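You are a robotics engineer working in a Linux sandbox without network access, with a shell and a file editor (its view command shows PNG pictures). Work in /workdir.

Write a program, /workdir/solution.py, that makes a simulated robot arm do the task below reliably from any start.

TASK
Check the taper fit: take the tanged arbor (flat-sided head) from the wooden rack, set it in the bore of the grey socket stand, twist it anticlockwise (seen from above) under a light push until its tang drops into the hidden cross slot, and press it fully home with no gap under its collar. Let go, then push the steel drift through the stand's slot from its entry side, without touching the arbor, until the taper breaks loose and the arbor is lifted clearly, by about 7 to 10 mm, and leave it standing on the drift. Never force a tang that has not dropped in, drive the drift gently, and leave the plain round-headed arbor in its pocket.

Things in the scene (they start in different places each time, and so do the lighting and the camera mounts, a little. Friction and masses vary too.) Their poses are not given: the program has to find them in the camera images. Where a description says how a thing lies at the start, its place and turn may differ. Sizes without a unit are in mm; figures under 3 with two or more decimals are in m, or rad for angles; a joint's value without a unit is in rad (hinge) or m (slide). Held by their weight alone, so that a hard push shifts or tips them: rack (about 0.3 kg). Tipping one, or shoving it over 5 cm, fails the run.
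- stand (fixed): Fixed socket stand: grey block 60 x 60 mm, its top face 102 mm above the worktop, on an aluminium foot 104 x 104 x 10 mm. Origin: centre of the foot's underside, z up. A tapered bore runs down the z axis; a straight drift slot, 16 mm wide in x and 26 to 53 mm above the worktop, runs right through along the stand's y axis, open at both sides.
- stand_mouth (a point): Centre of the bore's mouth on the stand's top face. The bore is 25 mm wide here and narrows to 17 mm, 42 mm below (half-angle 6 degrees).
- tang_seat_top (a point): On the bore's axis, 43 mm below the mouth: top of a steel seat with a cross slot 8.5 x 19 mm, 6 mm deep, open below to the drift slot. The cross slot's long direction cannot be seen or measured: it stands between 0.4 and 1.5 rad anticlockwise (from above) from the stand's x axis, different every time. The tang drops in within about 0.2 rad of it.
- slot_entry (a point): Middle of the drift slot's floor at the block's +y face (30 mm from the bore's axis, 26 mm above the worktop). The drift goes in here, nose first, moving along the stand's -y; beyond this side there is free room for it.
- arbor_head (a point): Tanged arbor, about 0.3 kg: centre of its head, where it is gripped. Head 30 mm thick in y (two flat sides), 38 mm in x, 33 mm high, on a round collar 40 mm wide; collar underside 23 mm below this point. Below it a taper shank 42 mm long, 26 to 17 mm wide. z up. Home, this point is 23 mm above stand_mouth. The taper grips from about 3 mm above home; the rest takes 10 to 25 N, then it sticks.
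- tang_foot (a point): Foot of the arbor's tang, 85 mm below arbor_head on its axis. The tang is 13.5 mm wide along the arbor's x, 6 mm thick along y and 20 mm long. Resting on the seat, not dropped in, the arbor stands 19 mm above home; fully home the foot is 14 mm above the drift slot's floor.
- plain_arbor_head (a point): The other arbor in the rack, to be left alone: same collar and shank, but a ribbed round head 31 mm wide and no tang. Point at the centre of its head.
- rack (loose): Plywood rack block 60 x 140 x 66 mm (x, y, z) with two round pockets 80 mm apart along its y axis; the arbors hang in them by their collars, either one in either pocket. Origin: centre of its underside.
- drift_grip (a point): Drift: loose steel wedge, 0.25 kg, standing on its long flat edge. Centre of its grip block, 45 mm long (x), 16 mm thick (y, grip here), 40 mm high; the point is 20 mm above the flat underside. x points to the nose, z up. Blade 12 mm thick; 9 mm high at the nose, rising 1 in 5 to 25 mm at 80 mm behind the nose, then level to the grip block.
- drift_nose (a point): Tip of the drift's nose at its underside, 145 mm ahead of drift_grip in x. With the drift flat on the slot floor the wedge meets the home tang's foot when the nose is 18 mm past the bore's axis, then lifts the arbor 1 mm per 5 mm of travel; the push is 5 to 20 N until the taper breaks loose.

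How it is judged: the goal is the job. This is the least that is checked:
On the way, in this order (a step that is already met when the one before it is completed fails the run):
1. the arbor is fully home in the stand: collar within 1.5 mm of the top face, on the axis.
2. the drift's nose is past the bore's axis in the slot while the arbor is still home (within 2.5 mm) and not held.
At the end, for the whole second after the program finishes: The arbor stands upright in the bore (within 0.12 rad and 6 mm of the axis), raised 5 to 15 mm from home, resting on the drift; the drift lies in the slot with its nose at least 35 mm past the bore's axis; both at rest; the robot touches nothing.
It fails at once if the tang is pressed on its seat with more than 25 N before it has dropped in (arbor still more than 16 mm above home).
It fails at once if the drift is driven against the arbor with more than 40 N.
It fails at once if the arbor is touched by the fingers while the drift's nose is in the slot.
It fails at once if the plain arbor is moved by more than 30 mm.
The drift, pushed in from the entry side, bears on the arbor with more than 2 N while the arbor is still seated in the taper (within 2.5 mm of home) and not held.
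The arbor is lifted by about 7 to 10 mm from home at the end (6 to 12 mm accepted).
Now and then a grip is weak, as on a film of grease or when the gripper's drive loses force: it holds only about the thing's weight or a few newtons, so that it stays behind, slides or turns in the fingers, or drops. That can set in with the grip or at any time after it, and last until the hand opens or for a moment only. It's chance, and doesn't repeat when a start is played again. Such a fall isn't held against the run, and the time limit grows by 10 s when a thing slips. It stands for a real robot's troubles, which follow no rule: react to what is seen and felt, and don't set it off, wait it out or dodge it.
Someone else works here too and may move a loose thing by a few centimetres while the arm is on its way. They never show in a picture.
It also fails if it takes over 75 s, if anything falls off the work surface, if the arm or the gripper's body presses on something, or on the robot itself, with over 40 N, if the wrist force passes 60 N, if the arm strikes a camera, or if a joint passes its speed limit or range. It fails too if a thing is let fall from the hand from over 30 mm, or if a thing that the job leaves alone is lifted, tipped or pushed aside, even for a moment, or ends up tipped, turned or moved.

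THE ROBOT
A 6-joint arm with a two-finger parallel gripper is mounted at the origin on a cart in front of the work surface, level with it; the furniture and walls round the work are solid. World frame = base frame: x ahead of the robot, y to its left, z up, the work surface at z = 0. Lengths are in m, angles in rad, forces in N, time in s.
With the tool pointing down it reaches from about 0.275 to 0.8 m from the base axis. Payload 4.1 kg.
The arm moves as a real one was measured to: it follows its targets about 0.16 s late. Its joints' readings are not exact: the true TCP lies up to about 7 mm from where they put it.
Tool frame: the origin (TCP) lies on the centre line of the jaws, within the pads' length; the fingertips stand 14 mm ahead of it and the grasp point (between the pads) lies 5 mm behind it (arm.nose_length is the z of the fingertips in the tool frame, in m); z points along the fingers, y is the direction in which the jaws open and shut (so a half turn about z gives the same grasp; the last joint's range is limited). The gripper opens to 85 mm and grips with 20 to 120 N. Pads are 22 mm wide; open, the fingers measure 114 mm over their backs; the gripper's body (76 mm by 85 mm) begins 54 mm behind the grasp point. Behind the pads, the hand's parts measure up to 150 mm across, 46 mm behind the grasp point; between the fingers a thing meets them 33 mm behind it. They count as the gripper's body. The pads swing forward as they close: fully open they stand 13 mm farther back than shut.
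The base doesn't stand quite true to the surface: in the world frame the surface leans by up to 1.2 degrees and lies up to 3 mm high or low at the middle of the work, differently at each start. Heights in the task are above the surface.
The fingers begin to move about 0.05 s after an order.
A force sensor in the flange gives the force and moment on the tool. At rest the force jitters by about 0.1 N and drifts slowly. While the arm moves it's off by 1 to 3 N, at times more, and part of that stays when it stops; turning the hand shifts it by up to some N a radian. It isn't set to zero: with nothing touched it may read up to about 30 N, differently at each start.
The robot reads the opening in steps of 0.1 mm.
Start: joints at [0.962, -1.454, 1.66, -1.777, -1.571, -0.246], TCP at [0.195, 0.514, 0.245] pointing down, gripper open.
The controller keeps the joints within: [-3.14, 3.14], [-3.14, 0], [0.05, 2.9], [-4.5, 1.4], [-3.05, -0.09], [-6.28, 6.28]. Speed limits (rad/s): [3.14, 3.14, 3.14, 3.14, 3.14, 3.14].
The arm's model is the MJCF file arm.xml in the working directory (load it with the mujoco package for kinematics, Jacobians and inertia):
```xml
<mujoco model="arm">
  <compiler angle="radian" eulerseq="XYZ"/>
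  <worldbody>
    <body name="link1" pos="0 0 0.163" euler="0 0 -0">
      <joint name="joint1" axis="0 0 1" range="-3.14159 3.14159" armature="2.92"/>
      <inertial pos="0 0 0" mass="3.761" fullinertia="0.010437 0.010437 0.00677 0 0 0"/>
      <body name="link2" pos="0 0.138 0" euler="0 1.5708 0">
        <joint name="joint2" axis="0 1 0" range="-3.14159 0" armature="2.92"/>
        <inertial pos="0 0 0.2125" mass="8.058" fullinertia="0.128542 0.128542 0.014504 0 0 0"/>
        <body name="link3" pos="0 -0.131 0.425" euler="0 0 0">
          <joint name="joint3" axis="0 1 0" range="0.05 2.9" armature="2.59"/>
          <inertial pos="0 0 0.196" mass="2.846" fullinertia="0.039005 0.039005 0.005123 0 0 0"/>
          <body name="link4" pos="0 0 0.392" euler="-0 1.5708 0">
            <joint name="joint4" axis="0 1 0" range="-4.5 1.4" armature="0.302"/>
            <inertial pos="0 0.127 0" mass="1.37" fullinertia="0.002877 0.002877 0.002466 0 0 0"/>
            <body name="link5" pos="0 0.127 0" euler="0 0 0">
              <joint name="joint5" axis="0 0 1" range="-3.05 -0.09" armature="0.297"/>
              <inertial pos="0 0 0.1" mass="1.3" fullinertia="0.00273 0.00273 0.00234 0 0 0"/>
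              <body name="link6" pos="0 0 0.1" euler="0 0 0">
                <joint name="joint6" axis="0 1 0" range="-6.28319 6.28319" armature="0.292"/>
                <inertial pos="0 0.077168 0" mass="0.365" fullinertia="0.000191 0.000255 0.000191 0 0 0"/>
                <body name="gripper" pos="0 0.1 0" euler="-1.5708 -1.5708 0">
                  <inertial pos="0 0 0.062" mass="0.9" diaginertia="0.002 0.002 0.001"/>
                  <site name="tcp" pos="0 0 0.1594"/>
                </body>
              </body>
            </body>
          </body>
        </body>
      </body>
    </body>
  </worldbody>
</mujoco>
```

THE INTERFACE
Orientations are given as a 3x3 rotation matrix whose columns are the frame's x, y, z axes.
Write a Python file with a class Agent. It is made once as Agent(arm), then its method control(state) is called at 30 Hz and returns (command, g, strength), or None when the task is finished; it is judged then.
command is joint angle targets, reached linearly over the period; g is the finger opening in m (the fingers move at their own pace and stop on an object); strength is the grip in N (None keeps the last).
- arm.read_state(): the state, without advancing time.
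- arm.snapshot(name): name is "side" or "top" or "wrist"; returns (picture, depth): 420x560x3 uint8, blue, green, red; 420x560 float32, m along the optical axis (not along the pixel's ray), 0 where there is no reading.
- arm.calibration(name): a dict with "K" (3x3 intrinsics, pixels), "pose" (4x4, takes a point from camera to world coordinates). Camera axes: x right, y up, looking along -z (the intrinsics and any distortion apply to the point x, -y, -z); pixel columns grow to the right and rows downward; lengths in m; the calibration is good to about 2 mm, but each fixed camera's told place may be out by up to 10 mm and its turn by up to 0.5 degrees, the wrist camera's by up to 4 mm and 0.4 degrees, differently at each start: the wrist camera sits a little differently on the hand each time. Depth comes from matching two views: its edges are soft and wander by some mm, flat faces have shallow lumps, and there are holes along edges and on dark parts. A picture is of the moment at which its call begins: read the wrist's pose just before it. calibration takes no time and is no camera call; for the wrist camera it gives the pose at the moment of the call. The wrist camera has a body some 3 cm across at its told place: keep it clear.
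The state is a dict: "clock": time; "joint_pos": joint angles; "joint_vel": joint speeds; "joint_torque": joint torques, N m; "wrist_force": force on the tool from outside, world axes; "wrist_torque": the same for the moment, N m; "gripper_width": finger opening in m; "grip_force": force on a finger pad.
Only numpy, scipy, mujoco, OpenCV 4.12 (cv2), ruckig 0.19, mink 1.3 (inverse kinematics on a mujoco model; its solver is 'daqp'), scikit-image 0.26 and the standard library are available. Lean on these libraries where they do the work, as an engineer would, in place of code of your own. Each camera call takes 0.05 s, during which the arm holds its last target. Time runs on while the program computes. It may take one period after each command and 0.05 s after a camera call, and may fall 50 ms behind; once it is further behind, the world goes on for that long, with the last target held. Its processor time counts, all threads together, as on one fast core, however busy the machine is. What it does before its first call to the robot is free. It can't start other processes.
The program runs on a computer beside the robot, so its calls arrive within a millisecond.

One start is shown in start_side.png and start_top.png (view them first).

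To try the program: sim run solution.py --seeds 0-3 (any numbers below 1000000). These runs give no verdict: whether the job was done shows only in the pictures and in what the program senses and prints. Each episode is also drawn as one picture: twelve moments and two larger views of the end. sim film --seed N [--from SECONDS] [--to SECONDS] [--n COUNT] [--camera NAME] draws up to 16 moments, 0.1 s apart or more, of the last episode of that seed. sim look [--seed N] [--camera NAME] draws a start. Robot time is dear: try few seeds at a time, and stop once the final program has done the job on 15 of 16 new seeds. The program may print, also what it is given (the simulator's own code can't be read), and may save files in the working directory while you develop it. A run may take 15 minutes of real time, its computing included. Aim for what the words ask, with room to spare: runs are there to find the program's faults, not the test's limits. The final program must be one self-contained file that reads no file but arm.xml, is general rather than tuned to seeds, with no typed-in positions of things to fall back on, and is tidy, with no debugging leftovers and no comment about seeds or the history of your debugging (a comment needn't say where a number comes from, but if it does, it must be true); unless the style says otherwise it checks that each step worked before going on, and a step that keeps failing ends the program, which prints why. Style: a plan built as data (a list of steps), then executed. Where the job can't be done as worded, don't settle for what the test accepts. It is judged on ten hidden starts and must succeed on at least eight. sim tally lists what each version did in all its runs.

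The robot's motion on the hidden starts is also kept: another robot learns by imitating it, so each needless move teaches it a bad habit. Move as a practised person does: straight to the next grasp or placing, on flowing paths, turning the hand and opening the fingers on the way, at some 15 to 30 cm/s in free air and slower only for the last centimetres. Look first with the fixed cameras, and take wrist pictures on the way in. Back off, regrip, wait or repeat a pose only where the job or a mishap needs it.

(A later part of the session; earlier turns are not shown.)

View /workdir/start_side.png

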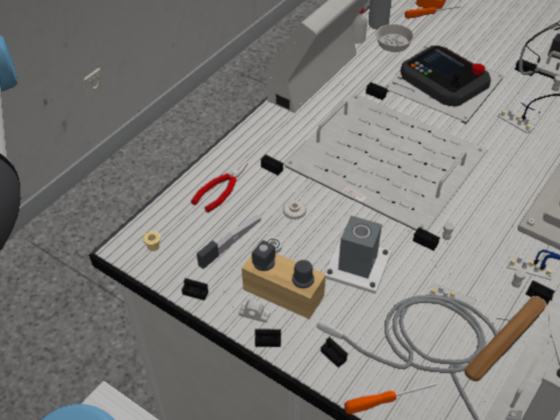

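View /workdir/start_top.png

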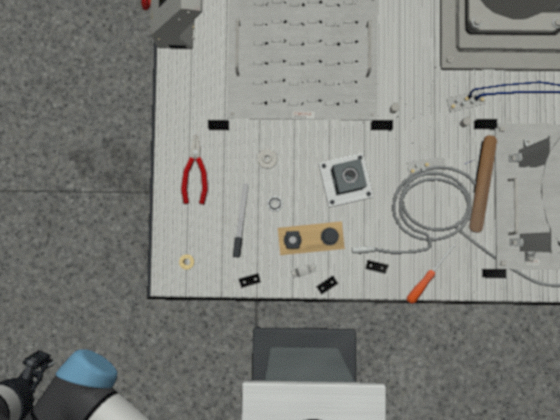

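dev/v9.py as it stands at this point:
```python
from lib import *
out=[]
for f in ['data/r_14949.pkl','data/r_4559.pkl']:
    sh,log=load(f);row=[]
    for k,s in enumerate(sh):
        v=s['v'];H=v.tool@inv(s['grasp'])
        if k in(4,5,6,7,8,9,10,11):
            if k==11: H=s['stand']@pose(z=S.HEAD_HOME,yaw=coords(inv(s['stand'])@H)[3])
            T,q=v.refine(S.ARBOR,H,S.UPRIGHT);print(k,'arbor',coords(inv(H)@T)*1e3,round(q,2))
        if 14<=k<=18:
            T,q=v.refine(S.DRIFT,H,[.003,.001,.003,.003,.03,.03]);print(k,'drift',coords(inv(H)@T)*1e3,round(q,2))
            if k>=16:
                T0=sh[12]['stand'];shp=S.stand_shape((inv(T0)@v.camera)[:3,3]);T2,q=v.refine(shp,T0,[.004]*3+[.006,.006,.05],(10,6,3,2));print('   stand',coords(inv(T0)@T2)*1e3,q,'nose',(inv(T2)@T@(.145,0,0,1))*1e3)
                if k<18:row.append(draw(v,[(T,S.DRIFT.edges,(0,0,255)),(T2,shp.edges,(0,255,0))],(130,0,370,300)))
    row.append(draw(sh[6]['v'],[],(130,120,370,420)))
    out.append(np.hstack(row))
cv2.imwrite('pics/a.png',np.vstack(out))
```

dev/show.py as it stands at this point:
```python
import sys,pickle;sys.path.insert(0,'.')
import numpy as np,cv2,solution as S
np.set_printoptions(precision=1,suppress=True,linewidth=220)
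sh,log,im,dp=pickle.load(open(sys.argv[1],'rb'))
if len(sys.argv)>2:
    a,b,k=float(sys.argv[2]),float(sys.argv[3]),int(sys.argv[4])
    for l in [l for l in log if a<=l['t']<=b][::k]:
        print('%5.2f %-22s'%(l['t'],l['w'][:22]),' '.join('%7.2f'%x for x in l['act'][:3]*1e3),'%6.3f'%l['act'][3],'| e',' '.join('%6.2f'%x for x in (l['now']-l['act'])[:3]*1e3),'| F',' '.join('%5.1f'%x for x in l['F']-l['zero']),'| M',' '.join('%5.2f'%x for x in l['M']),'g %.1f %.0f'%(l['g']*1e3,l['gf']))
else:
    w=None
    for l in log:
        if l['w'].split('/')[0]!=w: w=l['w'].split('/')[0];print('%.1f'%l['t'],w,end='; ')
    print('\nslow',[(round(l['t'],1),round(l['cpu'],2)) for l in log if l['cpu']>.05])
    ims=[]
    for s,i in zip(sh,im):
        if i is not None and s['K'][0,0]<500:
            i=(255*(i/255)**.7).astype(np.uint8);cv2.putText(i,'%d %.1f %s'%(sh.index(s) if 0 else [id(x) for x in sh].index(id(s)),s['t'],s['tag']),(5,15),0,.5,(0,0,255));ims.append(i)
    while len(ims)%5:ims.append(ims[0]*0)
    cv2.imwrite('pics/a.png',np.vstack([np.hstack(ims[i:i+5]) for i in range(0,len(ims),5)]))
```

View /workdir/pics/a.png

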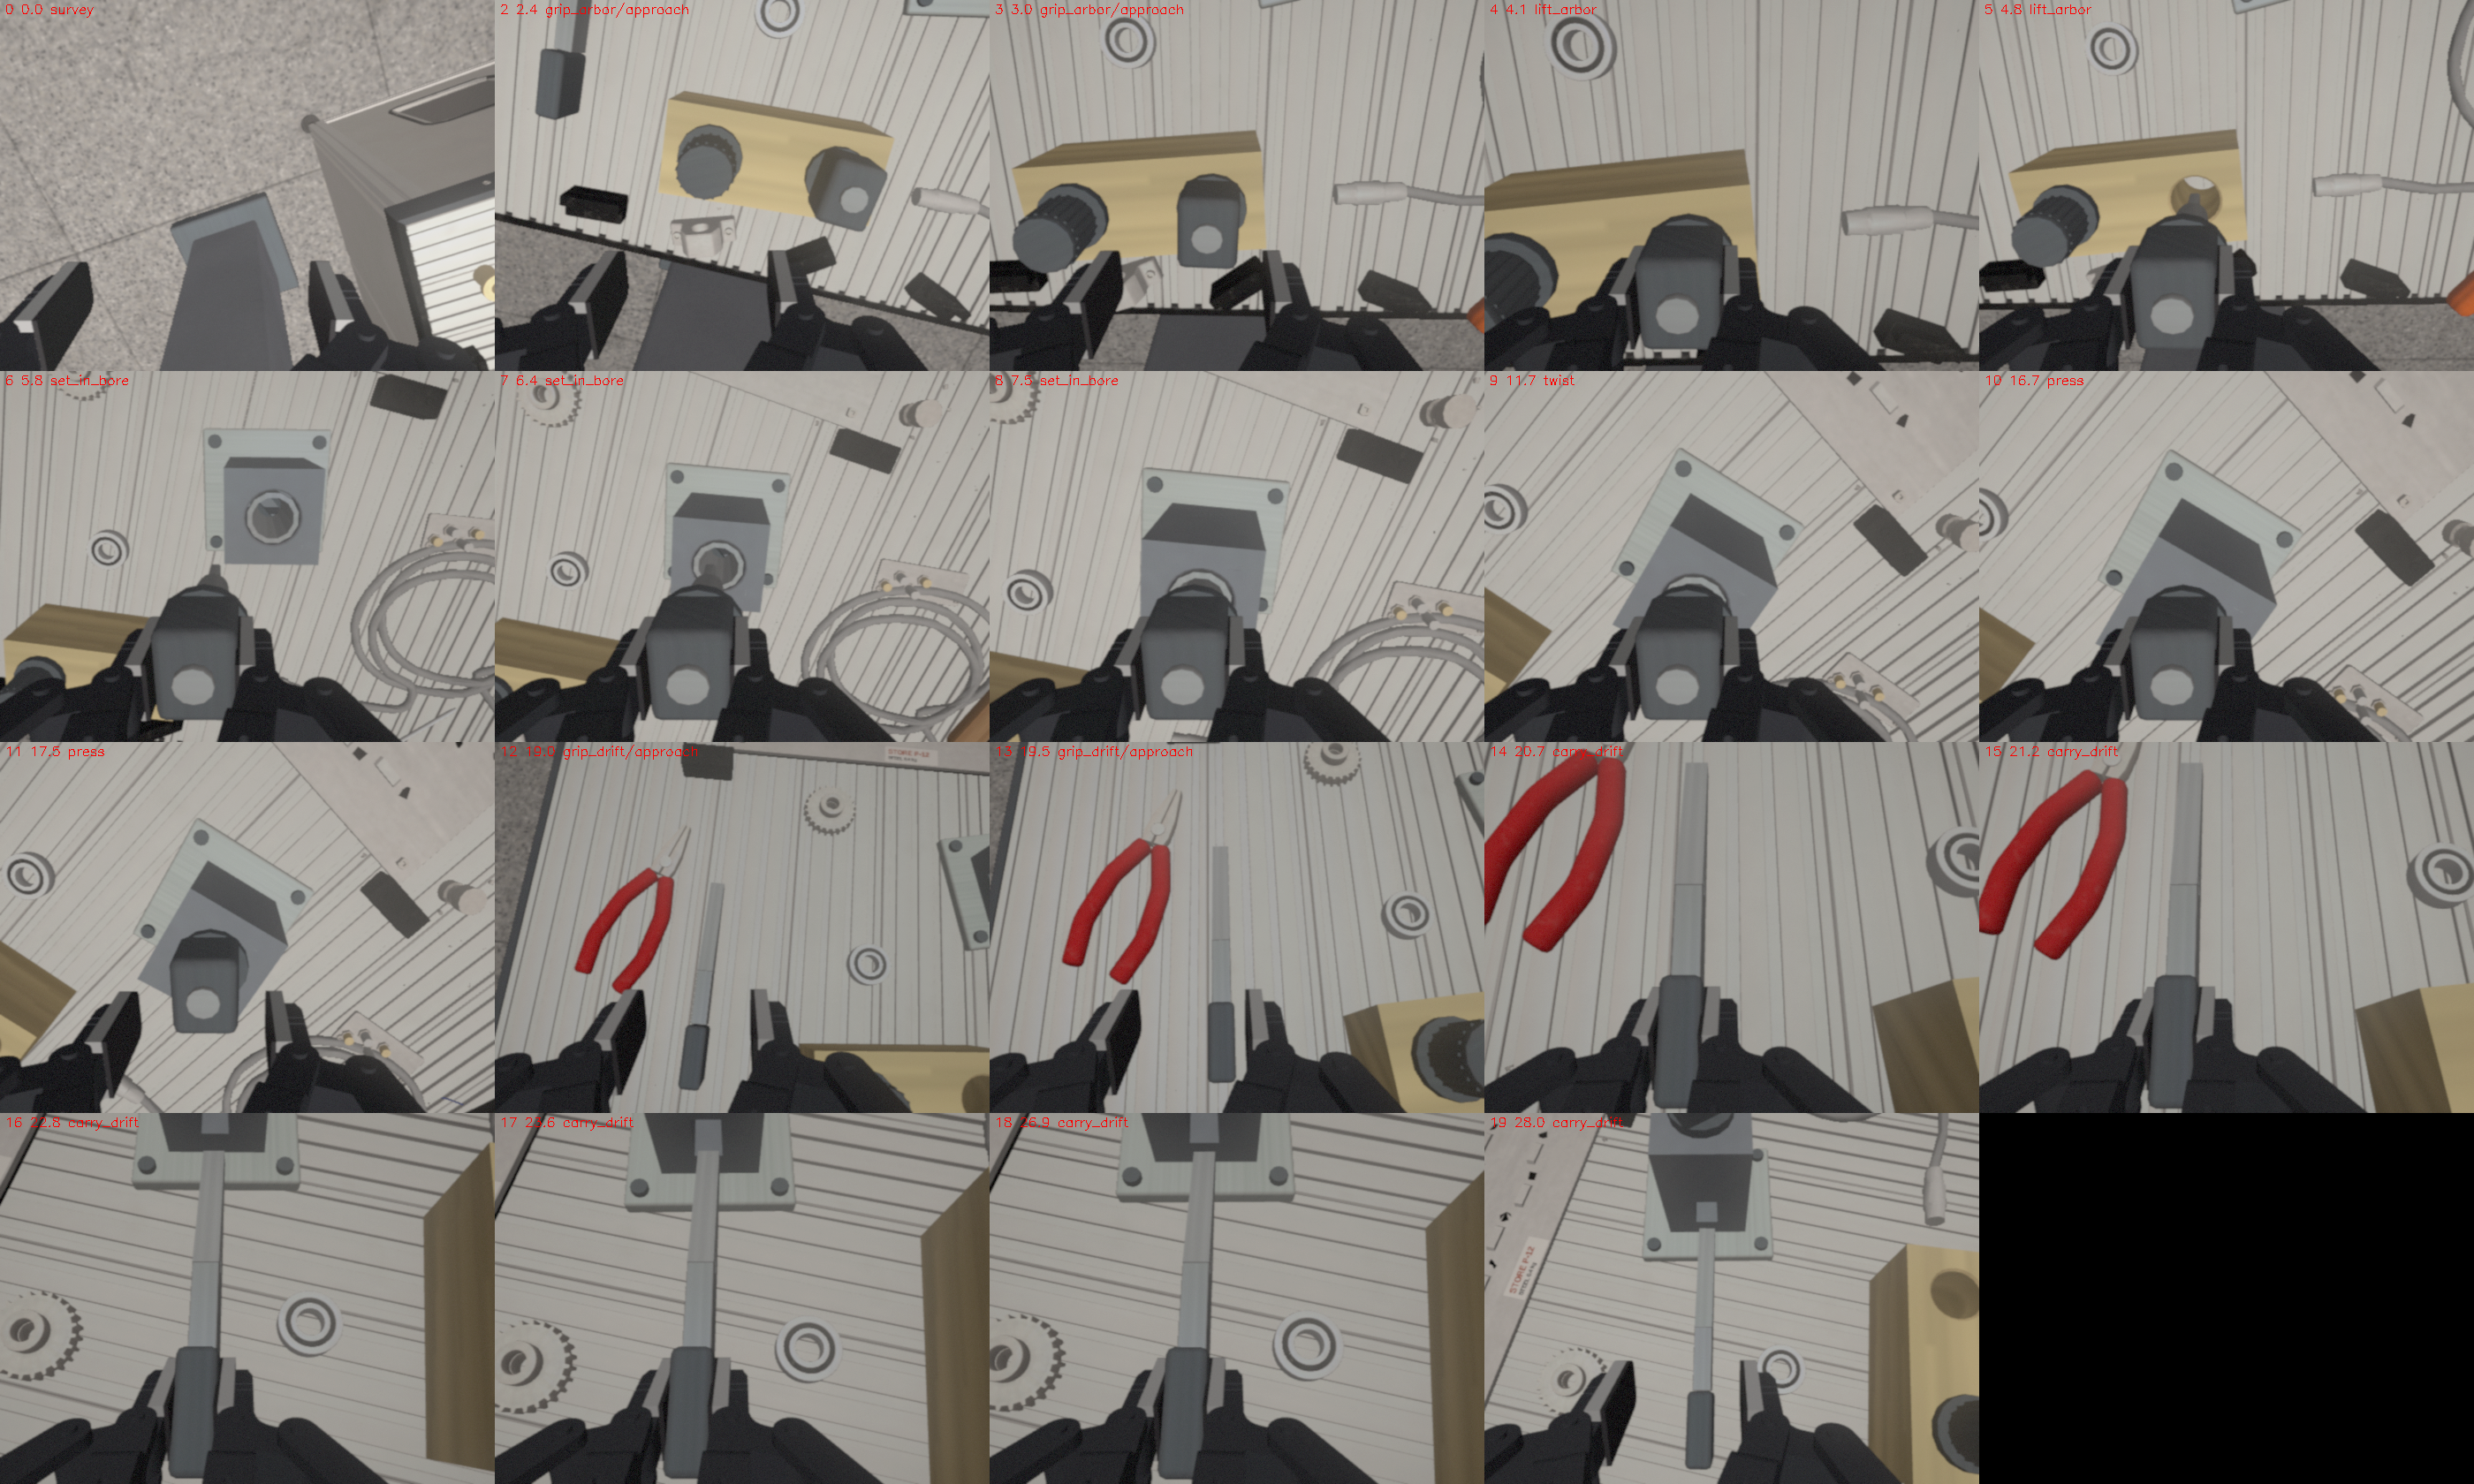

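```bash
cd /workdir; python dev/v9.py
```

View /workdir/pics/a.png

```text
4 arbor [  0.1  -0.2  -0.9 -18.1  -0.1  -0.1] 0.7
5 arbor [  0.2  -0.2  -0.8 -17.6  -0.1  -0.1] 0.7
6 arbor [  0.1  -0.2  -1.  -17.5  -0.1  -0.1] 0.7
7 arbor [ 0.1 -0.3 -0.9 -6.  -0.1 -0.1] 0.7
8 arbor [  0.2  -0.2  -0.9 -17.6  -0.1  -0.1] 0.6
9 arbor [  0.2  -0.2  -0.8 -18.3  -0.1  -0.1] 0.65
10 arbor [  0.2  -0.2  -0.7 -13.7  -0.1  -0.1] 0.62
11 arbor [ 0.2  0.1  0.3 -7.3 -0.1 -0. ] 0.75
14 drift [ 0.8  0.2 -0.1 -4.6  1.7  0.4] 0.66
15 drift [ 0.7  0.  -0.1 -4.4  2.6 -0.4] 0.68
16 drift [  1.3   0.2  -1.8 -17.7  -6.3  -0.1] 0.72
   stand [ -0.5   0.2   0.3 -12.3  -2.4   2.2] 0.76 nose [  -2.1   40.6   28.9 1000. ]
17 drift [-1.6 -2.4 -0.9 16.5 72.4  1.7] 0.53
   stand [-0.2 -0.1  0.3 -4.8 -7.2  4.9] 0.8928571428571429 nose [   0.    29.5   19.7 1000. ]
18 drift [-2.1 -0.1 -0.5 -5.1 75.7 -0.5] 0.85
   stand [-0.4 -0.7  0.5 -5.7 -4.9  2.7] 0.84 nose [   0.4   30.2    9.3 1000. ]
4 arbor [ 0.6 -0.3 -0.  -4.9 -0.1 -0.1] 0.68
5 arbor [ 0.5 -0.2 -0.1 -4.2 -0.1 -0.1] 0.7
6 arbor [  0.5  -0.1  -0.3 -13.3  -0.1  -0.1] 0.68
7 arbor [ 0.5 -0.2 -0.2 -9.7 -0.1 -0. ] 0.78
8 arbor [  0.5  -0.2  -0.3 -11.8  -0.1  -0.1] 0.7
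9 arbor [ 0.4 -0.1 -0.4 -8.2 -0.1 -0.1] 0.75
10 arbor [  0.3  -0.1  -0.3 -13.4  -0.1  -0.1] 0.72
11 arbor [-0.4  0.2  0.2  5.3 -0.1  0. ] 0.8
14 drift [ 1.1 -1.5  0.3  4.5 -0.3  0.9] 0.62
15 drift [ 1.1  0.4  0.4 -7.4  0.1  0. ] 0.67
16 drift [ 1.2 -1.7  0.3  9.8 -0.5  1.1] 0.53
   stand [-0.4  0.2  0.5 -8.3 -3.7  1.7] 0.76 nose [   0.1   40.6   29.8 1000. ]
17 drift [ 1.1 -0.1  0.2 -1.   3.3  0.2] 0.72
   stand [  0.2   0.1   0.5  -2.1 -12.4  10.3] 0.8947368421052632 nose [  -1.    -0.1   30.6 1000. ]
18 drift [ 0.6 -0.3  0.4  4.6 15.5  0.1] 0.44
   stand [  0.7   0.2   0.7  -0.6 -12.8  11.1] 0.9487179487179487 nose [  -0.5  -60.7   25.6 1000. ]
```

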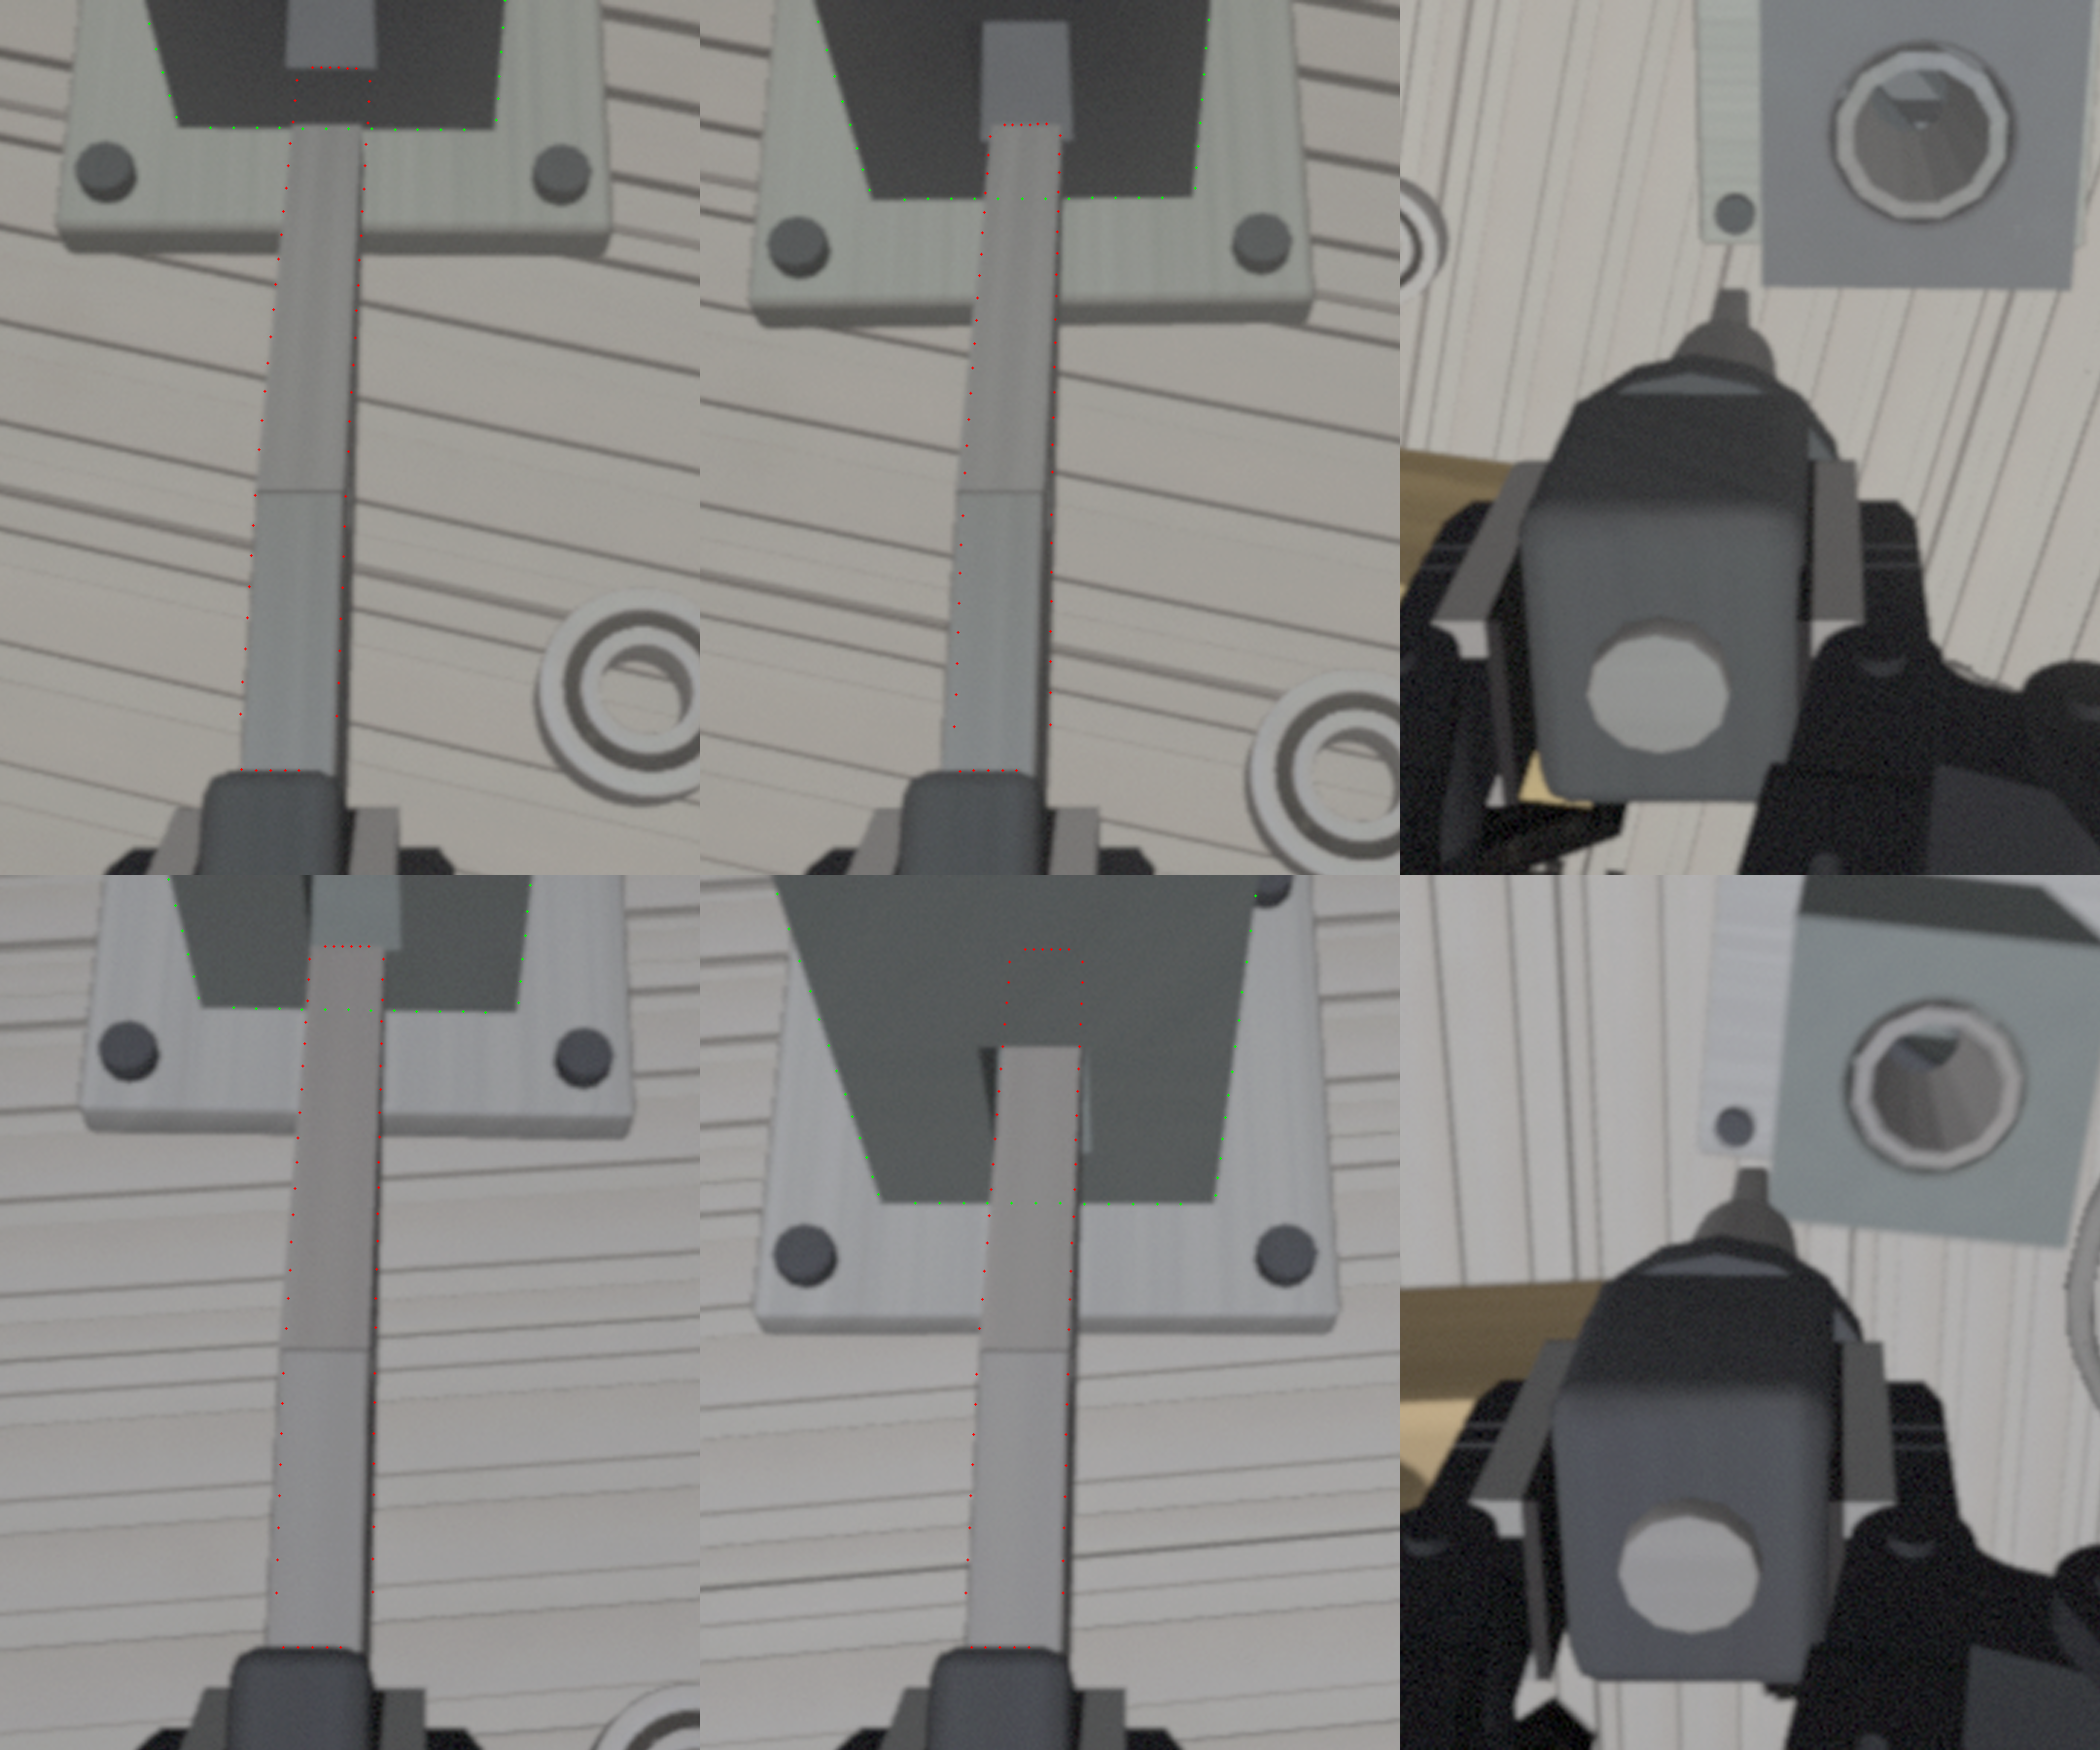

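```bash
cd /workdir; python dev/show.py data/r_14949.pkl 21.55 22.1 1;python dev/show.py data/r_14949.pkl 23.45 23.8 1; python dev/show.py data/r_14949.pkl 2.8 5.0 2; sim tally
```

View /workdir/pics/film_12_2.png

```text
21.57 carry_drift/until       468.99  193.06   32.34 -0.059 | e  13.09  -7.95   0.66 | F  -1.3  -0.3  -2.3 | M  0.17  1.57 -0.17 g 14.6 117
21.61 carry_drift/until       470.70  191.94   32.32 -0.077 | e  15.32  -9.30   0.68 | F  -1.8  -0.5  -2.2 | M  0.18  1.57 -0.19 g 14.6 117
21.64 carry_drift/until       472.82  190.57   32.34 -0.100 | e  17.48 -10.62   0.66 | F  -0.8   0.4  -2.1 | M  0.23  1.57 -0.18 g 14.6 117
21.68 carry_drift/until       475.34  188.96   32.34 -0.126 | e  19.48 -11.85   0.66 | F  -1.2   0.4  -2.2 | M  0.27  1.57 -0.20 g 14.6 117
21.71 carry_drift/until       478.27  187.10   32.28 -0.157 | e  21.24 -12.93   0.72 | F  -1.9   0.8  -1.6 | M  0.31  1.57 -0.17 g 14.6 117
21.74 carry_drift/until       481.59  185.00   32.21 -0.192 | e  22.65 -13.80   0.79 | F  -1.5  -0.0  -1.8 | M  0.35  1.48 -0.17 g 14.6 117
21.77 carry_drift/until       485.27  182.69   32.13 -0.231 | e  23.70 -14.46   0.87 | F   0.0   0.7  -2.3 | M  0.41  1.48 -0.17 g 14.6 117
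21.81 carry_drift/until       489.26  180.20   32.04 -0.273 | e  24.46 -14.94   0.96 | F  -1.7   1.3  -0.5 | M  0.47  1.34 -0.15 g 15.2 63
21.84 carry_drift/until       493.41  177.58   31.87 -0.317 | e  25.04 -15.30   1.13 | F  -0.5   1.0  -1.5 | M  0.49  1.30 -0.17 g 14.5 120
21.88 carry_drift/until       497.82  174.86   31.81 -0.364 | e  25.36 -15.55   1.19 | F  -1.0  -0.1  -2.0 | M  0.58  1.42 -0.22 g 14.5 120
21.91 carry_drift/until       502.34  172.07   31.76 -0.411 | e  25.58 -15.74   1.24 | F  -2.8   0.6  -2.8 | M  0.68  1.38 -0.20 g 14.5 120
21.94 carry_drift/until       506.94  169.24   31.71 -0.459 | e  25.72 -15.88   1.29 | F  -0.9   1.6  -3.6 | M  0.75  1.37 -0.19 g 14.5 120
21.98 carry_drift/until       511.58  166.38   31.66 -0.508 | e  25.81 -16.00   1.34 | F  -2.2   0.8  -3.7 | M  0.83  1.32 -0.20 g 14.5 120
22.01 carry_drift/until       516.26  163.51   31.62 -0.557 | e  25.87 -16.09   1.38 | F  -1.2   2.7  -3.2 | M  0.87  1.27 -0.16 g 14.5 120
22.04 carry_drift/until       520.97  160.61   31.59 -0.607 | e  25.90 -16.17   1.41 | F  -1.0   2.2  -2.3 | M  0.92  1.23 -0.17 g 14.5 120
22.07 carry_drift/until       525.69  157.72   31.57 -0.657 | e  25.91 -16.25   1.43 | F  -0.4   2.8  -2.4 | M  0.99  1.18 -0.18 g 14.5 120
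23.46 carry_drift/until       595.78  109.49   31.32 -1.372 | e   1.71  -8.45   0.29 | F  -0.1   0.1  -0.2 | M  1.59  0.23 -0.12 g 14.5 120
23.49 carry_drift/until       596.06  108.05   31.32 -1.372 | e   1.72  -8.65   0.29 | F  -0.0  -0.8  -0.4 | M  1.59  0.23 -0.10 g 14.5 120
23.52 carry_drift/until       596.34  106.53   31.31 -1.372 | e   1.73  -8.77   0.30 | F   0.1  -0.0  -0.7 | M  1.58  0.22 -0.09 g 14.5 120
23.56 carry_drift/until       596.62  104.98   31.32 -1.372 | e   1.73  -8.85   0.30 | F  -0.3   0.2  -0.7 | M  1.58  0.23 -0.08 g 14.5 120
23.59 carry_drift/until       596.91  103.40   31.32 -1.372 | e   1.73  -8.90   0.29 | F  -0.2  -0.0  -0.1 | M  1.58  0.22 -0.09 g 14.5 120
23.62 carry_drift/pause/unti  597.38  102.07   30.59 -1.372 | e  -0.00  -0.00   0.00 | F  -4.0  14.7   3.8 | M  4.21  0.97 -0.38 g 14.5 122
23.71 carry_drift/pause/unti  597.89  101.16   30.51 -1.369 | e  -0.51   0.90   0.08 | F -15.5  49.6  15.9 | M  8.73  3.15 -1.90 g 14.5 126
23.74 carry_drift/pause/unti  597.92  101.26   30.59 -1.368 | e  -0.54   0.80   0.00 | F -15.3  43.9  14.6 | M  7.86  3.04 -1.97 g 14.5 126
23.77 carry_drift/pause/unti  597.75  101.60   30.66 -1.369 | e  -0.36   0.47  -0.07 | F -10.3  28.8   9.6 | M  5.69  2.18 -1.47 g 14.5 124
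 2.82 grip_arbor/approach/un  453.56   13.58  153.67  0.064 | e   3.31 -12.02 -17.16 | F  -3.0 -11.2  -3.7 | M -0.05  0.05 -0.17 g 58.0 0
 2.88 grip_arbor/approach/un  454.83    8.80  147.04  0.031 | e   2.97  -8.52 -12.88 | F  -3.6 -10.6  -4.5 | M -0.08  0.07 -0.20 g 58.0 0
 2.95 grip_arbor/take/until   455.91    5.10  141.32  0.006 | e   1.95  -4.75  -7.52 | F  -1.1  -0.3  -0.7 | M -0.10  0.05 -0.18 g 58.0 0
 3.07 grip_arbor/take/until   457.23    1.59  135.82 -0.015 | e   1.00  -1.27  -2.19 | F  -0.3   0.4  -0.2 | M -0.08  0.03 -0.18 g 58.0 0
 3.13 grip_arbor/take/until   457.60    0.89  134.64 -0.019 | e   1.13  -0.60  -2.59 | F  -0.5   0.7   0.0 | M -0.04  0.06 -0.18 g 58.0 0
 3.20 grip_arbor/take/until   458.01    0.57  133.93 -0.023 | e   0.82  -0.31  -6.40 | F   0.4   0.8  -0.3 | M -0.03  0.04 -0.18 g 58.0 0
 3.27 grip_arbor/take/until   458.46    0.38  132.56 -0.026 | e   0.37  -0.12 -12.63 | F   0.0   0.6  -0.1 | M -0.03  0.06 -0.18 g 58.0 0
 3.33 grip_arbor/take/until   458.75    0.29  129.25 -0.028 | e   0.08  -0.03 -18.47 | F  -0.9   0.5  -0.2 | M -0.03  0.06 -0.19 g 58.0 0
 3.40 grip_arbor/take/until   458.97    0.23  123.71 -0.029 | e  -0.14   0.03 -21.97 | F  -0.1  -0.2   0.9 | M -0.04  0.05 -0.18 g 58.0 0
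 3.47 grip_arbor/take/until   459.02    0.22  116.22 -0.029 | e  -0.19   0.05 -21.76 | F   0.3   0.3   0.2 | M -0.03  0.05 -0.18 g 58.0 0
 3.53 grip_arbor/take/until   458.99    0.22  108.00 -0.030 | e  -0.16   0.04 -17.63 | F  -0.9   0.8  -1.3 | M -0.02  0.06 -0.16 g 58.0 0
 3.60 grip_arbor/take/until   458.88    0.24  100.48 -0.030 | e  -0.05   0.02 -11.41 | F   0.4   0.2  -2.2 | M -0.04  0.05 -0.19 g 58.0 0
 3.67 grip_arbor/take/until   458.77    0.28   94.92 -0.030 | e   0.06  -0.01  -5.95 | F  -0.6   0.6  -1.4 | M -0.04  0.04 -0.18 g 58.0 0
 3.73 grip_arbor/take/until   458.74    0.28   91.75 -0.030 | e   0.09  -0.01  -2.77 | F   0.0   0.7  -1.6 | M -0.04  0.07 -0.17 g 58.0 0
 3.80 grip_arbor/take/until   458.76    0.28   90.16 -0.030 | e   0.07  -0.01  -1.19 | F   0.1   1.2  -1.5 | M -0.04  0.08 -0.18 g 58.0 0
 3.87 grip_arbor/take/until   458.79    0.27   89.47 -0.030 | e   0.04  -0.01  -0.50 | F  -0.4   1.2  -1.5 | M -0.02  0.05 -0.17 g 52.1 0
 3.93 grip_arbor/take/until   458.80    0.27   89.17 -0.030 | e   0.03  -0.00  -0.20 | F  -0.5   1.1  -0.8 | M -0.02  0.05 -0.17 g 42.3 0
 4.00 grip_arbor/take/until   458.82    0.26   89.05 -0.030 | e   0.01  -0.00  -0.08 | F  -0.3   1.2  -0.8 | M -0.03  0.06 -0.16 g 32.2 0
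 4.07 grip_arbor/take/until   459.03    0.25   89.28 -0.030 | e  -0.20   0.02  -0.31 | F  -0.4   1.8   4.0 | M  0.09  0.23 -0.17 g 28.9 80
 4.13 lift_arbor/until        459.04    0.25   89.28 -0.030 | e  -0.21   0.01  -0.27 | F  -1.2   1.7   4.1 | M  0.15  0.32 -0.16 g 28.9 80
 4.25 lift_arbor/until        459.04    0.25   89.28 -0.030 | e  -0.21   0.02   0.63 | F  -1.3   1.7   4.1 | M  0.17  0.32 -0.17 g 28.9 80
 4.32 lift_arbor/until        459.00    0.25   89.33 -0.030 | e  -0.17   0.01   3.95 | F   0.9   1.2  -0.6 | M  0.01 -0.22 -0.18 g 28.9 80
 4.38 lift_arbor/until        458.66    0.32   89.71 -0.030 | e   0.17  -0.06  10.43 | F  -0.8   1.4  -4.9 | M -0.04  0.09 -0.17 g 28.9 79
 4.45 lift_arbor/until        458.51    0.37   91.94 -0.030 | e   0.32  -0.10  18.59 | F  -0.7   0.0  -4.9 | M -0.03  0.08 -0.19 g 28.9 79
 4.52 lift_arbor/until        458.50    0.38   96.88 -0.030 | e   0.33  -0.12  26.92 | F   0.4   0.4  -4.9 | M -0.03  0.07 -0.19 g 28.9 79
 4.58 lift_arbor/until        458.55    0.34  104.87 -0.030 | e   0.28  -0.08  33.47 | F   0.0  -0.1  -3.9 | M -0.05  0.06 -0.19 g 28.9 79
 4.65 lift_arbor/until        458.71    0.29  115.74 -0.030 | e   0.12  -0.03  37.27 | F   0.7  -0.6  -4.1 | M -0.03  0.05 -0.18 g 28.9 79
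 4.72 lift_arbor/until        458.90    0.24  128.59 -0.030 | e  -0.07   0.02  38.94 | F   0.4   0.2  -4.2 | M -0.03  0.06 -0.17 g 28.9 79
 4.78 lift_arbor/until        459.06    0.20  142.47 -0.030 | e  -0.23   0.07  38.28 | F   0.1  -0.1  -4.4 | M -0.03  0.06 -0.20 g 28.9 79
 4.85 set_in_bore/until       459.15    0.18  156.61 -0.030 | e  -0.29   0.08  34.44 | F   0.8  -0.1  -2.9 | M -0.06  0.03 -0.19 g 28.9 79
 4.97 set_in_bore/until       459.28    0.15  177.29 -0.030 | e   0.48  -0.16  20.53 | F  -0.1  -1.1  -3.1 | M -0.04  0.04 -0.19 g 28.9 79
version 1, dev/probe0.py: 6 runs, on seeds 0-5; peak wrist force 0 N, highest fall 0 mm, largest shift of a thing to be left alone 0 mm
version 2, dev/imp.py: 1 runs, on seeds 0; peak wrist force 0 N, highest fall 0 mm, largest shift of a thing to be left alone 0 mm
version 3, dev/probe1.py: 3 runs, on seeds 1-3; peak wrist force 2 N, highest fall 0 mm, largest shift of a thing to be left alone 0 mm
version 4, dev/run.py: 2 runs, on seeds 1-2; peak wrist force 60 N, highest fall 10 mm, largest shift of a thing to be left alone 0 mm
The program as it stands hasn't run.
```

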